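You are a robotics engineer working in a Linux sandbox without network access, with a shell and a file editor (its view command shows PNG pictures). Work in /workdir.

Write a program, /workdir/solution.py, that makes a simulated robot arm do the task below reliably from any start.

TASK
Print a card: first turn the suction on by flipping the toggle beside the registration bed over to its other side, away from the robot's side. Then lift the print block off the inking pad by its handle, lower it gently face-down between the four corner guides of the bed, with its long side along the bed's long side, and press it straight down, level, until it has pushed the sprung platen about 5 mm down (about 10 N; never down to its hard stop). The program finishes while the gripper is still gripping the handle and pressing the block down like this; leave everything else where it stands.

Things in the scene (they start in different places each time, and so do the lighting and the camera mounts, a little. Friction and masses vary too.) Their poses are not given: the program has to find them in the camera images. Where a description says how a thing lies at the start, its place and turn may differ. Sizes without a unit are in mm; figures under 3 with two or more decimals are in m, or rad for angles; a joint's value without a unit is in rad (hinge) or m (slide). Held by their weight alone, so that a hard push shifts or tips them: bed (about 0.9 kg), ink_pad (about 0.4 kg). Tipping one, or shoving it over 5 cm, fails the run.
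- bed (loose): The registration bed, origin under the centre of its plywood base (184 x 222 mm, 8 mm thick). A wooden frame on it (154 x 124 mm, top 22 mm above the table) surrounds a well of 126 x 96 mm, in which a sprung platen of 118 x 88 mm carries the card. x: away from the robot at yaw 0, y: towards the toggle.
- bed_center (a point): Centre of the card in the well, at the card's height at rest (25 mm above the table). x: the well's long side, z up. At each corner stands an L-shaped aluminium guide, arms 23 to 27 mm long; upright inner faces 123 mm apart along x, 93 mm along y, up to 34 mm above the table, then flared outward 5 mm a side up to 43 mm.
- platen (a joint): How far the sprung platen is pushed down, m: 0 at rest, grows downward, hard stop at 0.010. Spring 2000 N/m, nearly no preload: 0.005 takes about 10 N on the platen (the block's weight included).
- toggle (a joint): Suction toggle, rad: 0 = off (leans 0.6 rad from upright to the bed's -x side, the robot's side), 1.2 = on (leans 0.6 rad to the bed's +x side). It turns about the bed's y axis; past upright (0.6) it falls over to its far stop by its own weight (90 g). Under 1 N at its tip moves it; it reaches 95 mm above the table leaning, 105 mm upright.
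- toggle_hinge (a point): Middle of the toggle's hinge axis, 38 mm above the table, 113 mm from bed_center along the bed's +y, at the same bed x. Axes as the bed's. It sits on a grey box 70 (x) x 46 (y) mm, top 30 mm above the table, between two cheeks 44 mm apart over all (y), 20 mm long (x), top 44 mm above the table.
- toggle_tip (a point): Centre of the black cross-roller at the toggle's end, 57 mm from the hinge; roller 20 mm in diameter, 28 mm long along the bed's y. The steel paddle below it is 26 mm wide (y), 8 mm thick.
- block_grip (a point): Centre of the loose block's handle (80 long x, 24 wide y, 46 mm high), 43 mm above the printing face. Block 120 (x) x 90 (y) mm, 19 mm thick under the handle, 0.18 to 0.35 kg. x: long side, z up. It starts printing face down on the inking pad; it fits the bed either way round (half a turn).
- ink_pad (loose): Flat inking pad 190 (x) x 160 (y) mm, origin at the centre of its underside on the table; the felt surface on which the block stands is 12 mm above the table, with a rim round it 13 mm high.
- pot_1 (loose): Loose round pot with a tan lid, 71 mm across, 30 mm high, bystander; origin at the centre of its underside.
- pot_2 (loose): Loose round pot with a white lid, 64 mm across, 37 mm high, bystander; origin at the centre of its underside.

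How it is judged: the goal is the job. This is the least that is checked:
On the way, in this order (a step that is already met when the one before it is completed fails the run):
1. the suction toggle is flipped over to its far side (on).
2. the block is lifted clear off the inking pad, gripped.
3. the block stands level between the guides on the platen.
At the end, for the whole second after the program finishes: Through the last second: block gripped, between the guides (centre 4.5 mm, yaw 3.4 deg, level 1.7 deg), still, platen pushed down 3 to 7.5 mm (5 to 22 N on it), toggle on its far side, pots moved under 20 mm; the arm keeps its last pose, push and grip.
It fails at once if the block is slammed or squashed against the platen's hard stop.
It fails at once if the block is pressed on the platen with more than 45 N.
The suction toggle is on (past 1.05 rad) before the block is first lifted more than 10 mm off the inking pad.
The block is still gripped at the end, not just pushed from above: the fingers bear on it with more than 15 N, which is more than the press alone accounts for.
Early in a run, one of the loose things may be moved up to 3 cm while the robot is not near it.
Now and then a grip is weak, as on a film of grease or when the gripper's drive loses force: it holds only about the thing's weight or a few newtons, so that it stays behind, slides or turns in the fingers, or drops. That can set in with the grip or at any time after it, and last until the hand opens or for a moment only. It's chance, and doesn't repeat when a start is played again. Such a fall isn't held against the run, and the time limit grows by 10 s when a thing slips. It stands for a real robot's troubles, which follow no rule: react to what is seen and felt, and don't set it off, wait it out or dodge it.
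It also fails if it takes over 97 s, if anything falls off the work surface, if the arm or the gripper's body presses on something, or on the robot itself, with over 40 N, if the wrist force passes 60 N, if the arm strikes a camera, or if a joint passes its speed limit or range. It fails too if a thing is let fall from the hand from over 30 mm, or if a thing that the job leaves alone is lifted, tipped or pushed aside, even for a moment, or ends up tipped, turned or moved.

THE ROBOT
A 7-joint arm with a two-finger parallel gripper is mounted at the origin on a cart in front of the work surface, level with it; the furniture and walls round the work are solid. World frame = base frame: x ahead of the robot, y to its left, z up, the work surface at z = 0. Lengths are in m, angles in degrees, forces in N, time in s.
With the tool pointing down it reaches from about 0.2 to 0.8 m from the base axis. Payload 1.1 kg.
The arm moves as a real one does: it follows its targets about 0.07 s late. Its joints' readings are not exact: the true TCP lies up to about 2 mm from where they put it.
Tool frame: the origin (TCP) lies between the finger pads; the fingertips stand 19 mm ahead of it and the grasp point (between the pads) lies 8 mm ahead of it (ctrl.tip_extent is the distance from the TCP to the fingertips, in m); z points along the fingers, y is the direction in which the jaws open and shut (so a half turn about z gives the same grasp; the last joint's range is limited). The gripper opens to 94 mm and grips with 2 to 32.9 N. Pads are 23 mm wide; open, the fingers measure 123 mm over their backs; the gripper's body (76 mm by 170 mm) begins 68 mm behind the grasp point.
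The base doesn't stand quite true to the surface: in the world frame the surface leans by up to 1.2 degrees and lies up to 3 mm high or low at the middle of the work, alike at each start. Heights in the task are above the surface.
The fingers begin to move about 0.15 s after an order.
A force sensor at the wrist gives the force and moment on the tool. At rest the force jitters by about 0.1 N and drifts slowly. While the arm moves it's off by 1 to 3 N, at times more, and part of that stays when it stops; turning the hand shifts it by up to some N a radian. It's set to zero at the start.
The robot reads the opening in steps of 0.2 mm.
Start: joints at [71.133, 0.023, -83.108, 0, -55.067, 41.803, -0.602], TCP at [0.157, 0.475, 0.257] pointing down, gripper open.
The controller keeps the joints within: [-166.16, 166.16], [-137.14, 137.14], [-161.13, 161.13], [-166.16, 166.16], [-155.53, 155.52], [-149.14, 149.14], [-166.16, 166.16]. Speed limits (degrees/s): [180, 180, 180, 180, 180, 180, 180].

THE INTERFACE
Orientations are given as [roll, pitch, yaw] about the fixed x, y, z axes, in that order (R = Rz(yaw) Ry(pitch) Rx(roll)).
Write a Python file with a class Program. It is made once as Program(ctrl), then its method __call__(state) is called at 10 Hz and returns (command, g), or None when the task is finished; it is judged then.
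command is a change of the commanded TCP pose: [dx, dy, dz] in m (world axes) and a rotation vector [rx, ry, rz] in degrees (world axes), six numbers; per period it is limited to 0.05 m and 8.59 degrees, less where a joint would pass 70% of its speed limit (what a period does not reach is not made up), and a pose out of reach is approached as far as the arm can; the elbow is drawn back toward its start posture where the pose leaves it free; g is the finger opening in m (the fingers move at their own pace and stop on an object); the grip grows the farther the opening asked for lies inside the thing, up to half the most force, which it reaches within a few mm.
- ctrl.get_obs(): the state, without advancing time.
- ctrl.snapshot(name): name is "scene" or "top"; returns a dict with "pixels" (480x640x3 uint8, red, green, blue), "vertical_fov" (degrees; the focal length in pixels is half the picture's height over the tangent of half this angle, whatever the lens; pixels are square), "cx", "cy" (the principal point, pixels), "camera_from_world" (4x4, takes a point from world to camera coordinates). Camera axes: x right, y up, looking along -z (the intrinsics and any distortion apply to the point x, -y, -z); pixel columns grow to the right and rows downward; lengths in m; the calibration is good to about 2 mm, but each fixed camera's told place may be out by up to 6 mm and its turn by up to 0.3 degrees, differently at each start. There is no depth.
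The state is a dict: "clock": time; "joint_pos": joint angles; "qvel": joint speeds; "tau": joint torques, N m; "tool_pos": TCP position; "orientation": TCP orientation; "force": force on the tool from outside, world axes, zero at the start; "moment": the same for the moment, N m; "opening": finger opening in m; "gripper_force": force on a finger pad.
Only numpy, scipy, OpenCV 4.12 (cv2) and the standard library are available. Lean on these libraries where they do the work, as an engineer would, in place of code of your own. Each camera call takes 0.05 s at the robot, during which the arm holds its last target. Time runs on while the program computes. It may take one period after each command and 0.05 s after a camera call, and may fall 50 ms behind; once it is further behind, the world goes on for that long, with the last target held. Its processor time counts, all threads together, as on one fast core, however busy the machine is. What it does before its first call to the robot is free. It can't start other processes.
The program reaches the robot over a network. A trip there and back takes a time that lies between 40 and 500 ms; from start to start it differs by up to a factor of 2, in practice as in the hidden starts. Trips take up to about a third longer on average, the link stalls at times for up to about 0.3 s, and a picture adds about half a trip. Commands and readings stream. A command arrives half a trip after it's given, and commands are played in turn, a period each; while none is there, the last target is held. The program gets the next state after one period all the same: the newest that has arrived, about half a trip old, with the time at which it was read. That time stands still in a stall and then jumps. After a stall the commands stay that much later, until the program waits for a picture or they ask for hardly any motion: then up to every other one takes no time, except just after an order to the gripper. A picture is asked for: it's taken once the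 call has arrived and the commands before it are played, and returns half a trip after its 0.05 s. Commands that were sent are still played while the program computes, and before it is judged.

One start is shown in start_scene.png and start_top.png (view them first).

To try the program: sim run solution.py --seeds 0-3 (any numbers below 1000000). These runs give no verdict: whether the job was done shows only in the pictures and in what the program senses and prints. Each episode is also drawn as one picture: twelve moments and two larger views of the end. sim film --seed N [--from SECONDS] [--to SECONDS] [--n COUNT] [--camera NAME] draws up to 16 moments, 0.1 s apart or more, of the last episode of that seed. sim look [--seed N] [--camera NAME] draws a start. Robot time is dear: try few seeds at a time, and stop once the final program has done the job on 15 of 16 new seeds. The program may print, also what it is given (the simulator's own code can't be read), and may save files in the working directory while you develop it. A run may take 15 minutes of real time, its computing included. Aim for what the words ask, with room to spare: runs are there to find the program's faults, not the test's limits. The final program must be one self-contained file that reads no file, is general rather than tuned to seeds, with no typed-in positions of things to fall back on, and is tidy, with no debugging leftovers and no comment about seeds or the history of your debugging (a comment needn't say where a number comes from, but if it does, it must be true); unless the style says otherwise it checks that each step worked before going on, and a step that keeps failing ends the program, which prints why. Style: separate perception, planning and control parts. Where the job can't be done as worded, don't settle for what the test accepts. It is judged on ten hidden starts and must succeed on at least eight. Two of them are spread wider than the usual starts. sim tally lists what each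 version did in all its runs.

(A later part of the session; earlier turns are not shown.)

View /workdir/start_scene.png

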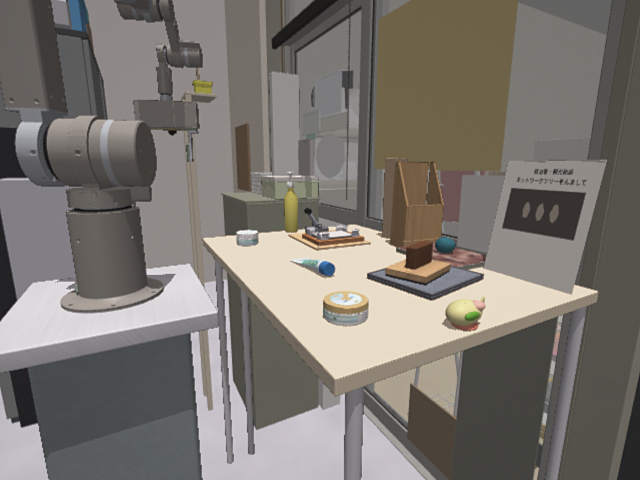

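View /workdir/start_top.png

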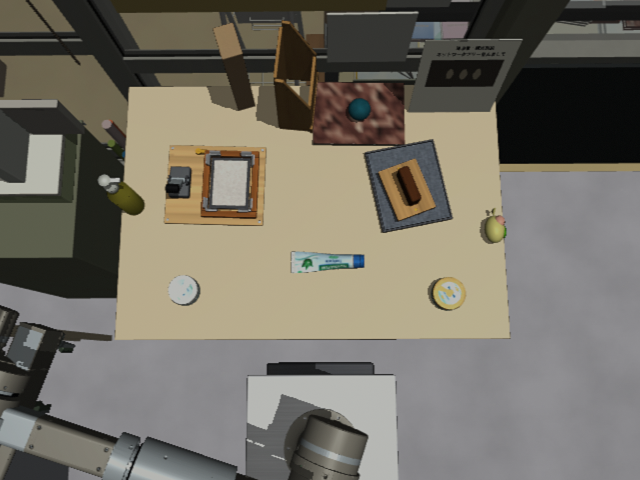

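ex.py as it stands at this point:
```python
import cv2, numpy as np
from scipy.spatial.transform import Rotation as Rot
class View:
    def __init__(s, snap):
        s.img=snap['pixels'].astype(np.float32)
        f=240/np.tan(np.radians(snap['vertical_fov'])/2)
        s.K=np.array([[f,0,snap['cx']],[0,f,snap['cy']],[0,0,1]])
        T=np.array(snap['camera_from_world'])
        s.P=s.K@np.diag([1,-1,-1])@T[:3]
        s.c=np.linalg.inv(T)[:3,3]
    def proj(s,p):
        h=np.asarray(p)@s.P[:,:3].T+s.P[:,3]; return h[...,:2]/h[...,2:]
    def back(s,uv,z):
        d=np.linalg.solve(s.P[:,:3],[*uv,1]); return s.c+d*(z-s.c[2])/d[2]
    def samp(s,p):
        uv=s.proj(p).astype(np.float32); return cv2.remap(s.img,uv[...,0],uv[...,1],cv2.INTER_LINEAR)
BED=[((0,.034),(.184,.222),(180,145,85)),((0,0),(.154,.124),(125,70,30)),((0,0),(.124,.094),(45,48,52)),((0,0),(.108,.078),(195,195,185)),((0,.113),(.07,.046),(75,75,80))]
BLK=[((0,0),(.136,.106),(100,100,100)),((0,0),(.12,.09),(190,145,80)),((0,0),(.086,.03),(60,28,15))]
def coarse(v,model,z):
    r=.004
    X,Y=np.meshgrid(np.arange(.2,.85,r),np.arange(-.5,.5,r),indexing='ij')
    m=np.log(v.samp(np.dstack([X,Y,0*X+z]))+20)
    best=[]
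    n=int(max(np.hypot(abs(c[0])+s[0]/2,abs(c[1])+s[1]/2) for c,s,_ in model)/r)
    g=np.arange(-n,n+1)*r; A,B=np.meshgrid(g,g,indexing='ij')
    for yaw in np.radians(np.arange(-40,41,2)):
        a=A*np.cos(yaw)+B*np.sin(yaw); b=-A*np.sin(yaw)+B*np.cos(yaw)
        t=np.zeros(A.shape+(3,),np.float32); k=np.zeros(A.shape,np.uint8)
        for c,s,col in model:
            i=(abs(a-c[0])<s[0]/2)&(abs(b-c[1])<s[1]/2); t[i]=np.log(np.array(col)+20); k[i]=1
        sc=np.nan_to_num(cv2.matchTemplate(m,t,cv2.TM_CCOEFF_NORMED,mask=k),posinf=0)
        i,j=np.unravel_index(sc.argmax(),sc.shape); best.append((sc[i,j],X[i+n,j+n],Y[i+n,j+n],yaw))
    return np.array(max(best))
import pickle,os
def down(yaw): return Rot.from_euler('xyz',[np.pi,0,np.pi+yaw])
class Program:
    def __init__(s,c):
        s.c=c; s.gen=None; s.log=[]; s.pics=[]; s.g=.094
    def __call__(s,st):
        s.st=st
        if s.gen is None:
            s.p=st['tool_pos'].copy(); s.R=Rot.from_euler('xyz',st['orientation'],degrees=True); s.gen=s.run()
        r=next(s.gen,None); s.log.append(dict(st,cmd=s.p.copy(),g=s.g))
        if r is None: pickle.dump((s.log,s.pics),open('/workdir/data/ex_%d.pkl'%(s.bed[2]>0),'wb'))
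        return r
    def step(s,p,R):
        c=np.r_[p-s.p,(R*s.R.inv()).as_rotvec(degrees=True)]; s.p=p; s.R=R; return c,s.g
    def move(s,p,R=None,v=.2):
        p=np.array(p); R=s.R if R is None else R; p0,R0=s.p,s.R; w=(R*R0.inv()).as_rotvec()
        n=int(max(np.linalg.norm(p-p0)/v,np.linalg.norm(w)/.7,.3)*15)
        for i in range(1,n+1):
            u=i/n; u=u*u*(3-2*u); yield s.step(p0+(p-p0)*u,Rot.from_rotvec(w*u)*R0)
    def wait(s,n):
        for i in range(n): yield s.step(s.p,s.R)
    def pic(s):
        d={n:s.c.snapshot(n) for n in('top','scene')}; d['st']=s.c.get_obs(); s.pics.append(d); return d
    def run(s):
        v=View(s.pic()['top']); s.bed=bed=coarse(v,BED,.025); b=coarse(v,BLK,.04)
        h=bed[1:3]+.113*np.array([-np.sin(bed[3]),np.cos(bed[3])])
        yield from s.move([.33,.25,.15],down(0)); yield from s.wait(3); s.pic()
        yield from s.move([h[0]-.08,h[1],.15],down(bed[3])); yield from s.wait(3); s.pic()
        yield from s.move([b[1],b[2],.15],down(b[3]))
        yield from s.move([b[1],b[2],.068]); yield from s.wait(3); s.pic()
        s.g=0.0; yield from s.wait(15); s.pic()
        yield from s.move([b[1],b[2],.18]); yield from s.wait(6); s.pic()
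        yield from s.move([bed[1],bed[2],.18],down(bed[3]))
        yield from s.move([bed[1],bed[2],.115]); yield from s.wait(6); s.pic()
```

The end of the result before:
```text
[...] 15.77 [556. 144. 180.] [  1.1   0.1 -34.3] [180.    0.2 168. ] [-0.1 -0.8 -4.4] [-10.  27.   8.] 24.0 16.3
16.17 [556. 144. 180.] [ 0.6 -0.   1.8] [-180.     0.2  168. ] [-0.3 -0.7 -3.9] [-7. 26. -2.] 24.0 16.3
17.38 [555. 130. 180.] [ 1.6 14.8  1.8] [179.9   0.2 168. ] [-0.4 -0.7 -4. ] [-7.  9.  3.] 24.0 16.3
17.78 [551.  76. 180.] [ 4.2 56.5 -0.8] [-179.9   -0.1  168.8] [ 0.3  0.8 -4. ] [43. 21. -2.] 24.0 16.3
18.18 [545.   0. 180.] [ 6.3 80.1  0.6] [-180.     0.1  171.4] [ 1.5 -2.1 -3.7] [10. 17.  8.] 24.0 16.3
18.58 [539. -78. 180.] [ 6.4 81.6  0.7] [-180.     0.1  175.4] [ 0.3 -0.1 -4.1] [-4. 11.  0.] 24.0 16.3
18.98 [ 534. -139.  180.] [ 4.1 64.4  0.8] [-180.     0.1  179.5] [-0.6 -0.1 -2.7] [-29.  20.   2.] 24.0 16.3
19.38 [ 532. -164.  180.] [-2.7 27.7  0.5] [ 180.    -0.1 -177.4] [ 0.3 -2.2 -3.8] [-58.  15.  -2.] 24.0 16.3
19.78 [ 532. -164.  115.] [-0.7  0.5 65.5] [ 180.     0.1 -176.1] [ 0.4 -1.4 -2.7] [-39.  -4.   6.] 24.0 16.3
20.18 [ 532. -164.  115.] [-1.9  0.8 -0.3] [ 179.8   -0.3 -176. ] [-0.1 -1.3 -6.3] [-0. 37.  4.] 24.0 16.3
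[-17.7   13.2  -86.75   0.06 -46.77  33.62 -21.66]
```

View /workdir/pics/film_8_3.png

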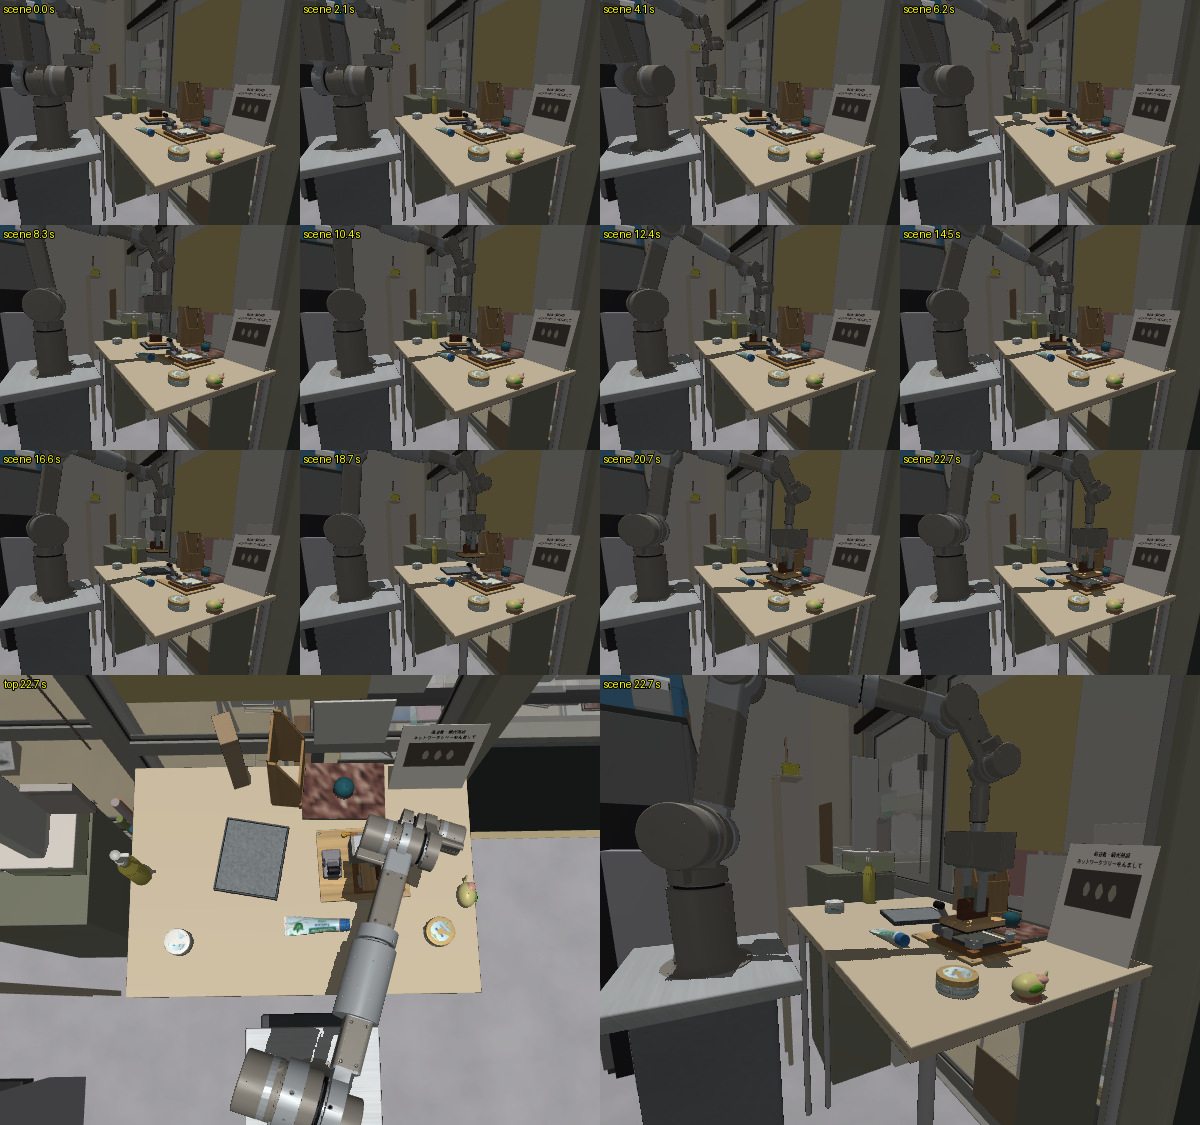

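```bash
cd /workdir; python3 - <<'E'
s=open('ex.py').read()
s=s[:s.index('    def run(s):')].replace("'/workdir/data/ex_%d.pkl'%(s.bed[2]>0)","'/workdir/data/touch.pkl'")
s+='''    def run(s):
        s.g=0.002
        yield from s.move([.29,0,.13],down(np.radians(140)),.3); yield from s.wait(5); s.pic()
        yield from s.move([.29,0,.13],down(np.radians(50)))
        yield from s.move([.29,0,.13],down(np.radians(-40))); yield from s.wait(5); s.pic()
        for x,y in[(.29,-.12),(.29,.16),(.62,.30),(.62,-.32)]:
            yield from s.move([x,y,.14],down(0 if x<.4 else np.sign(y)*1.2),.3)
            yield from s.move([x,y,.031]); yield from s.wait(9)
            f0=s.st['force'][2]
            while s.st['force'][2]-f0<2.5 and s.p[2]>.005: yield s.step(s.p-[0,0,.0003],s.R)
            yield from s.wait(10); print(s.st['tool_pos'],s.p,s.st['force'][2]-f0)
            yield from s.move([x,y,.14])
            if y==.30: yield from s.move([.48,0,.14],down(0),.3)
'''
open('ex2.py','w').write(s)
E
sim run ex2.py --seeds 3
python3 -c "
import pickle,numpy as np,cv2
np.set_printoptions(precision=2,suppress=True,linewidth=200)
log,pics=pickle.load(open(f'data/touch.pkl','rb'))
for l in log[::2]:
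  if l['cmd'][2]<.0312: print('%.2f'%l['clock'],(l['cmd']*1e3).round(1),((l['tool_pos'])*1e3).round(1),l['force'].round(1),(l['moment']*1e3).round())
cv2.imwrite('pics/m.png',np.vstack([np.hstack([cv2.resize(p['top']['pixels'][140:380,160:480,::-1],None,fx=2,fy=2,interpolation=cv2.INTER_CUBIC),p['scene']['pixels'][...,::-1]]) for p in pics]))
"
```

View /workdir/pics/m.png

```text
seed 3: ran (55.48 s)
  peaks (forces smoothed over 0.04 s; joint_speed as a share of its limit): {'wrist_N': 11.84, 'joint_speed': 0.52}
  printed:
    [ 0.29033601 -0.11937097  0.02441268] [ 0.29   -0.12    0.0226] 11.885907933864967
    [0.29010651 0.16055468 0.02135915] [0.29   0.16   0.0196] 11.016136552951645
    [0.62026093 0.3002452  0.01377576] [0.62   0.3    0.0115] 8.218457234355622
    [ 0.62054037 -0.31936249  0.0204606 ] [ 0.62   -0.32    0.0175] 7.529262710008061
seed 3 drawn, picture: /workdir/pics/film_10_3.png
1 run
13.81 [ 290. -120.   31.] [ 290.8 -120.3   90.1] [-1.  -1.7  0.2] [ 6. 19.  8.]
14.01 [ 290. -120.   31.] [ 290.  -120.1   51.4] [-0.9 -0.5 -0.2] [ 6.  4. -1.]
14.21 [ 290. -120.   31.] [ 289.1 -119.9   31.7] [-0.3 -0.5 -0.7] [ 2. -0. -8.]
14.41 [ 290. -120.   31.] [ 289.5 -120.1   31.2] [ 0.1 -0.5 -0.5] [ 4.  9. 18.]
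14.61 [ 290. -120.   31.] [ 289.7 -119.5   31.2] [-0.1 -0.2 -0.4] [9. 2. 5.]
14.81 [ 290.  -120.    30.7] [ 289.7 -119.5   31.2] [-0.3 -0.3 -0.5] [-2. 12. -6.]
15.01 [ 290.  -120.    30.1] [ 289.7 -119.5   31.2] [-0.3 -0.3 -0.6] [ 5.  2. -5.]
15.21 [ 290.  -120.    29.5] [ 290.  -119.6   31.2] [-0.3 -0.3 -0.5] [ 1.  1. -0.]
15.40 [ 290.  -120.    28.9] [ 290.1 -119.7   31.2] [-0.2 -0.3 -0.5] [-9. 10.  4.]
15.60 [ 290.  -120.    28.3] [ 291.  -119.7   31.2] [-0.  -0.2 -0.8] [-2.  2.  9.]
15.81 [ 290.  -120.    27.7] [ 291.4 -119.8   31. ] [ 0.4 -0.5 -0.4] [-4. -0.  7.]
16.01 [ 290.  -120.    27.1] [ 291.  -119.6   30.2] [ 0.3 -0.6 -0.2] [-0. 15.  6.]
16.21 [ 290.  -120.    26.5] [ 290.5 -119.4   28.9] [ 0.2 -0.7 -0.2] [-3.  9.  1.]
16.40 [ 290.  -120.    25.9] [ 290.3 -119.4   28. ] [-0.3 -0.8 -0.1] [-6. 20. 11.]
16.61 [ 290.  -120.    25.3] [ 290.3 -119.3   27.3] [-0.1 -0.4 -0.2] [ 9. 15. -2.]
16.80 [ 290.  -120.    24.7] [ 290.3 -119.3   26.8] [-0.2 -0.5 -0.6] [-2. 11. -3.]
17.01 [ 290.  -120.    24.1] [ 290.3 -119.3   26.1] [-0.3 -0.4 -0.1] [-1. 22.  8.]
17.21 [ 290.  -120.    23.5] [ 290.3 -119.3   25.5] [ 0.1 -0.4 -0.2] [1. 7. 6.]
17.41 [ 290.  -120.    22.9] [ 290.3 -119.3   24.9] [-0.2 -0.3 -0.2] [ 3. 14.  4.]
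17.60 [ 290.  -120.    22.6] [ 290.3 -119.4   24.5] [-0.5  0.1  2.7] [  5. 111. -14.]
17.81 [ 290.  -120.    22.6] [ 290.3 -119.4   24.4] [-1.6  0.8  8.8] [ 53. 374. -25.]
18.01 [ 290.  -120.    22.6] [ 290.3 -119.4   24.4] [-2.   0.9 11.4] [ 73. 465. -25.]
18.21 [ 290.  -120.    22.6] [ 290.3 -119.4   24.4] [-2.   1.  11.5] [ 65. 478. -37.]
18.41 [ 290.  -120.    22.6] [ 290.3 -119.4   24.4] [-2.   0.8 11.5] [ 74. 472. -26.]
18.60 [ 290.  -120.    27.6] [ 290.3 -119.4   24.4] [-2.   0.9 11.4] [ 68. 478. -28.]
21.61 [290. 160.  31.] [290.5 160.   69. ] [-0.6 -0.2 -0.2] [-7. 12.  0.]
21.81 [290. 160.  31.] [289.5 159.7  37.4] [ 0.6 -0.7 -0.6] [14. -0.  4.]
22.01 [290. 160.  31.] [289.8 159.9  31. ] [ 0.  -0.4 -0.5] [ 5. 10. -9.]
22.21 [290. 160.  31.] [289.8 159.9  31. ] [ 0.1 -0.5 -0.5] [ 5. -4.  8.]
22.41 [290. 160.  31.] [289.8 159.9  31. ] [ 0.  -0.4 -0.4] [-4.  6. -2.]
22.60 [290.  160.   30.4] [289.8 159.9  31. ] [ 0.  -0.4 -0.3] [-3. -2.  6.]
22.81 [290.  160.   29.8] [289.8 159.9  31. ] [ 0.1 -0.4 -0.5] [-2. 15. 16.]
23.01 [290.  160.   29.2] [290.3 160.2  31.1] [ 0.4 -0.6 -0.3] [ 7. -5.  8.]
23.20 [290.  160.   28.6] [290.6 160.3  31.1] [ 0.4 -0.3 -0.3] [ 7. 13.  4.]
23.41 [290. 160.  28.] [291.2 160.7  31.1] [ 0.4 -0.6 -0.3] [ 1. -4. -1.]
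23.61 [290.  160.   27.4] [290.7 160.4  30.2] [ 0.3 -0.5 -0.5] [3. 2. 4.]
23.81 [290.  160.   26.8] [290.9 160.5  29.9] [ 0.1 -0.2 -0.4] [ 1. 15. 18.]
24.01 [290.  160.   26.2] [291.  160.5  29.3] [ 0.3 -0.1 -0.2] [4. 4. 4.]
24.21 [290.  160.   25.6] [290.4 160.2  27.9] [ 0.2 -0.3 -0.4] [6. 7. 4.]
24.41 [290. 160.  25.] [290.3 160.2  27.1] [-0.1  0.  -0.3] [ 5. -0. -3.]
24.61 [290.  160.   24.4] [290.3 160.2  26.5] [ 0.  -0.1 -0.2] [3. 0. 5.]
24.81 [290.  160.   23.8] [290.1 160.5  25.8] [-0.1 -0.3 -0.5] [ 7.  3. -1.]
25.01 [290.  160.   23.2] [290.1 160.6  25.2] [-0.  -0.1 -0.3] [  1.   3. -12.]
25.21 [290.  160.   22.6] [290.1 160.5  24.6] [-0.1 -0.2 -0.3] [ 12.   6. -15.]
25.41 [290. 160.  22.] [290.1 160.5  24. ] [-0.   0.  -0.4] [ 5.  8. -4.]
25.61 [290.  160.   21.4] [290.1 160.5  23.4] [-0.1 -0.2 -0.4] [0. 5. 1.]
25.81 [290.  160.   20.8] [290.1 160.5  22.9] [ 0.1 -0.1 -0.3] [-2.  7. 10.]
26.01 [290.  160.   20.2] [290.1 160.5  22.2] [ 0.1 -0.2 -0.7] [ 1. 10.  2.]
26.21 [290.  160.   19.6] [290.1 160.5  21.6] [ 0.2 -0.2 -0.5] [  5.   6. -10.]
26.41 [290.  160.   19.6] [290.1 160.6  21.4] [-0.8 -0.5  5. ] [-136.  226.    3.]
26.61 [290.  160.   19.6] [290.1 160.5  21.3] [-1.8 -0.9 10.5] [-257.  437.  -24.]
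26.81 [290.  160.   19.6] [290.1 160.6  21.4] [-1.8 -0.8 10.7] [-269.  451.  -27.]
27.01 [290.  160.   19.6] [290.1 160.6  21.4] [-1.9 -0.8 10.6] [-266.  442.  -24.]
27.20 [290.  160.   19.6] [290.1 160.6  21.4] [-2.  -0.9 10.5] [-272.  451.  -10.]
31.41 [620. 300.  31.] [621.1 300.2  89.9] [ 0.2  0.6 -0. ] [ 4.  5. -5.]
31.61 [620. 300.  31.] [619.7 300.1  50. ] [-0.4  0.1 -0.5] [-16.  -8. -15.]
31.81 [620. 300.  31.] [619.4 299.9  31. ] [-0.2 -0.3 -0.9] [-2.  5.  3.]
32.01 [620. 300.  31.] [619.9 300.2  30.7] [ 0.  -0.1 -0.4] [-7. -4.  1.]
32.21 [620. 300.  31.] [620.1 300.2  30.7] [-0.1 -0.2 -0.4] [-0.  3. -1.]
32.41 [620.  300.   30.7] [620.3 300.3  30.7] [-0.2 -0.2 -0.4] [-8. -5.  6.]
32.61 [620.  300.   30.1] [619.7 300.1  30.5] [-0.1 -0.6 -0.5] [ 2. -2.  1.]
32.81 [620.  300.   29.5] [619.4 299.9  30.4] [-0.3 -0.3 -0.2] [-6. 10. 10.]
33.01 [620.  300.   28.9] [619.5 300.   30.4] [-0.3 -0.3 -0.3] [-6.  8.  2.]
33.20 [620.  300.   28.3] [619.6 300.   30.3] [-0.2 -0.1 -0.3] [-4.  7.  0.]
33.40 [620.  300.   27.7] [620.6 300.5  31.2] [ 0.  -0.4 -0.3] [4. 4. 6.]
33.60 [620.  300.   27.1] [620.4 300.8  29.9] [ 0.  -0.4 -0.5] [ 4. -4. -2.]
33.80 [620.  300.   26.5] [620.3 300.7  28.8] [-0.  -0.1 -0.6] [-6. -5. 15.]
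34.01 [620.  300.   25.9] [620.1 300.7  28.1] [ 0.  -0.1 -0.5] [-3. -2.  7.]
34.21 [620.  300.   25.3] [620.2 300.7  27.6] [ 0.4  0.1 -0.4] [-2.  0.  0.]
34.41 [620.  300.   24.7] [620.3 300.7  27.1] [-0.  -0.  -0.5] [ 2.  6. -8.]
34.61 [620.  300.   24.1] [620.3 300.8  26.6] [ 0.3  0.  -0.5] [-2. -2.  6.]
34.81 [620.  300.   23.5] [620.4 300.8  26.1] [ 0.3  0.2 -0.4] [-3.  4.  9.]
35.01 [620.  300.   22.9] [620.5 300.8  25.6] [ 0.2  0.1 -0.7] [ 3. -1.  9.]
35.21 [620.  300.   22.3] [620.5 300.9  25.1] [ 0.1 -0.3 -0.7] [ 8. -7. -0.]
35.41 [620.  300.   21.7] [620.6 300.9  24.6] [ 0.1  0.1 -0.4] [-9.  9. 10.]
35.61 [620.  300.   21.1] [620.7 300.9  24.1] [-0.1 -0.1 -0.3] [-9. -0. -5.]
35.81 [620.  300.   20.5] [619.9 300.6  22.7] [ 0.4 -0.2 -0.2] [ -5.  -0. -10.]
36.00 [620.  300.   19.9] [619.7 300.1  21.9] [ 0.4  0.  -0.1] [-12.  -3.  -4.]
36.21 [620.  300.   19.3] [620.2 300.2  21.4] [-0.  -0.1 -0.2] [-6.  1. -3.]
36.40 [620.  300.   18.7] [620.2 300.2  20.8] [-0.1 -0.1 -0.5] [-5. -2. -1.]
36.61 [620.  300.   18.1] [620.2 300.2  20.1] [-0.1  0.1 -0.2] [ 5.  4. -0.]
36.81 [620.  300.   17.5] [620.2 300.2  19.6] [-0.1 -0.1 -0.3] [-7. -0. -0.]
37.01 [620.  300.   16.9] [620.2 300.2  18.9] [-0.1 -0.3 -0.1] [-10.  -9.  -0.]
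37.21 [620.  300.   16.3] [620.2 300.2  18.3] [ 0.3  0.1 -0.3] [ 6.  7. -3.]
37.41 [620.  300.   15.7] [620.2 300.2  17.7] [0.3 0.  0. ] [-6.  6.  9.]
37.61 [620.  300.   15.1] [620.2 300.2  17.1] [ 0.2 -0.2 -0.2] [ -0. -20.   4.]
37.81 [620.  300.   14.5] [620.2 300.2  16.5] [ 0.1 -0.1 -0.1] [-3. -6. -2.]
38.01 [620.  300.   13.9] [620.3 300.2  15.9] [ 0.  -0.1 -0.2] [ -3. -11.   6.]
38.21 [620.  300.   13.3] [620.2 300.2  15.3] [ 0.2 -0.3 -0.3] [-7. -9. -5.]
38.40 [620.  300.   12.7] [620.2 300.2  14.8] [-0.1 -0.3 -0.4] [ 5. 12. -2.]
38.61 [620.  300.   12.1] [620.2 300.2  14.2] [ 0.  -0.6 -0.2] [ -5. -10.   0.]
38.81 [620.  300.   11.5] [620.2 300.2  13.9] [-0.2 -0.7  1.8] [-48. 116.  13.]
39.01 [620.  300.   11.5] [620.3 300.3  13.8] [-1.5 -1.2  5.3] [-164.  371.   16.]
39.21 [620.  300.   11.5] [620.3 300.3  13.8] [-2.  -1.4  7.9] [-247.  552.   13.]
39.41 [620.  300.   11.5] [620.3 300.2  13.8] [-2.1 -1.3  7.7] [-246.  554.   23.]
39.61 [620.  300.   11.5] [620.3 300.2  13.8] [-2.2 -1.4  7.9] [-254.  557.   23.]
39.81 [620.  300.   11.5] [620.3 300.3  13.8] [-2.3 -1.5  7.9] [-242.  551.   12.]
40.01 [620.  300.   27.7] [620.3 300.3  13.8] [-2.1 -1.4  7.7] [-241.  557.   18.]
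46.61 [ 620. -320.   31.] [ 619.9 -320.2   73.5] [-0.3 -0.7 -0.6] [ 7. -2. -8.]
46.80 [ 620. -320.   31.] [ 619.2 -319.9   40.6] [-0.4  0.4 -0.2] [16. 13.  3.]
47.00 [ 620. -320.   31.] [ 619.4 -320.    30.7] [-0.2 -0.3  0.2] [ 6. -1. -1.]
47.21 [ 620. -320.   31.] [ 619.6 -320.1   30.7] [ 0.2 -0.5 -0.2] [10.  2. 11.]
47.41 [ 620. -320.   31.] [ 619.7 -320.1   30.7] [-0.2 -0.3 -0.4] [ 2.  4. -1.]
47.60 [ 620.  -320.    30.4] [ 619.9 -320.2   30.7] [-0.3 -0.5 -0.4] [10. 10. -1.]
47.81 [ 620.  -320.    29.8] [ 619.6 -320.1   30.6] [-0.4 -0.7 -0.5] [18. 11.  2.]
48.01 [ 620.  -320.    29.2] [ 619.4 -320.    30.5] [-0.2 -0.4 -0.5] [12. -8.  4.]
48.21 [ 620.  -320.    28.6] [ 619.5 -320.    30.4] [ 0.1 -0.4 -0.4] [5. 1. 3.]
48.41 [ 620. -320.   28.] [ 619.6 -320.1   30.4] [-0.  -0.3 -0.3] [11.  1.  0.]
48.60 [ 620.  -320.    27.4] [ 619.8 -320.2   30.4] [-0.2 -0.1 -0.3] [13.  9. -2.]
48.81 [ 620.  -320.    26.8] [ 619.9 -320.2   29.7] [-0.1  0.  -0.1] [19.  6. -2.]
49.01 [ 620.  -320.    26.2] [ 619.6 -320.1   28.1] [-0.1 -0.6 -0.3] [14.  0. -7.]
49.21 [ 620.  -320.    25.6] [ 619.7 -320.1   27.5] [ 0.1 -0.6 -0.4] [ 1. -0.  9.]
49.41 [ 620. -320.   25.] [ 619.8 -320.1   27. ] [ 0.2 -0.4 -0. ] [22. -8. 10.]
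49.61 [ 620.  -320.    24.4] [ 619.8 -320.2   26.5] [-0.  -0.6  0. ] [15.  7.  1.]
49.81 [ 620.  -320.    23.8] [ 619.9 -320.2   26.1] [ 0.  -0.8 -0.2] [ 9.  3. -5.]
50.01 [ 620.  -320.    23.2] [ 619.9 -320.2   25.6] [-0.  -0.7 -0.3] [10.  7.  3.]
50.20 [ 620.  -320.    22.6] [ 620.3 -319.6   25.1] [ 0.  -0.7 -0.3] [17.  6. -2.]
50.40 [ 620. -320.   22.] [ 620.5 -319.4   24.6] [-0.2 -0.7 -0.3] [5. 9. 2.]
50.60 [ 620.  -320.    21.4] [ 620.6 -319.4   24.1] [-0.1 -0.5 -0.3] [10.  7.  7.]
50.81 [ 620.  -320.    20.8] [ 620.6 -319.4   23.6] [-0.1 -0.4 -0.3] [ 2.  4. -5.]
51.01 [ 620.  -320.    20.2] [ 620.6 -319.5   23.2] [-0.2 -0.5 -0.3] [14.  0.  1.]
51.21 [ 620.  -320.    19.6] [ 621.2 -319.7   22.8] [-0.  -0.5 -0.1] [ 9. 10. -3.]
51.41 [ 620. -320.   19.] [ 621.4 -319.8   22.3] [-0.  -0.4 -0.2] [  9.   5. -10.]
51.61 [ 620.  -320.    18.4] [ 620.6 -319.4   20.8] [-0.3 -0.3 -0.7] [-1.  3.  5.]
51.81 [ 620.  -320.    17.8] [ 620.5 -319.3   20.5] [-0.4 -0.6  1. ] [ 2. 35.  6.]
52.01 [ 620.  -320.    17.5] [ 620.5 -319.3   20.5] [-2.5 -0.7  5.7] [-63. 497. -12.]
52.21 [ 620.  -320.    17.5] [ 620.5 -319.4   20.5] [-3.3 -0.3  7.1] [ 16. 673. -31.]
52.41 [ 620.  -320.    17.5] [ 620.5 -319.4   20.5] [-3.4 -0.3  7.1] [ 18. 684. -17.]
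52.61 [ 620.  -320.    17.5] [ 620.5 -319.4   20.5] [-3.4 -0.2  7.1] [ 24. 674. -17.]
52.81 [ 620.  -320.    17.5] [ 620.6 -319.3   20.5] [-3.3 -0.3  7.1] [ 17. 685. -13.]
53.01 [ 620.  -320.    21.7] [ 620.5 -319.4   20.5] [-3.2 -0.3  7.1] [ 13. 673. -24.]
```

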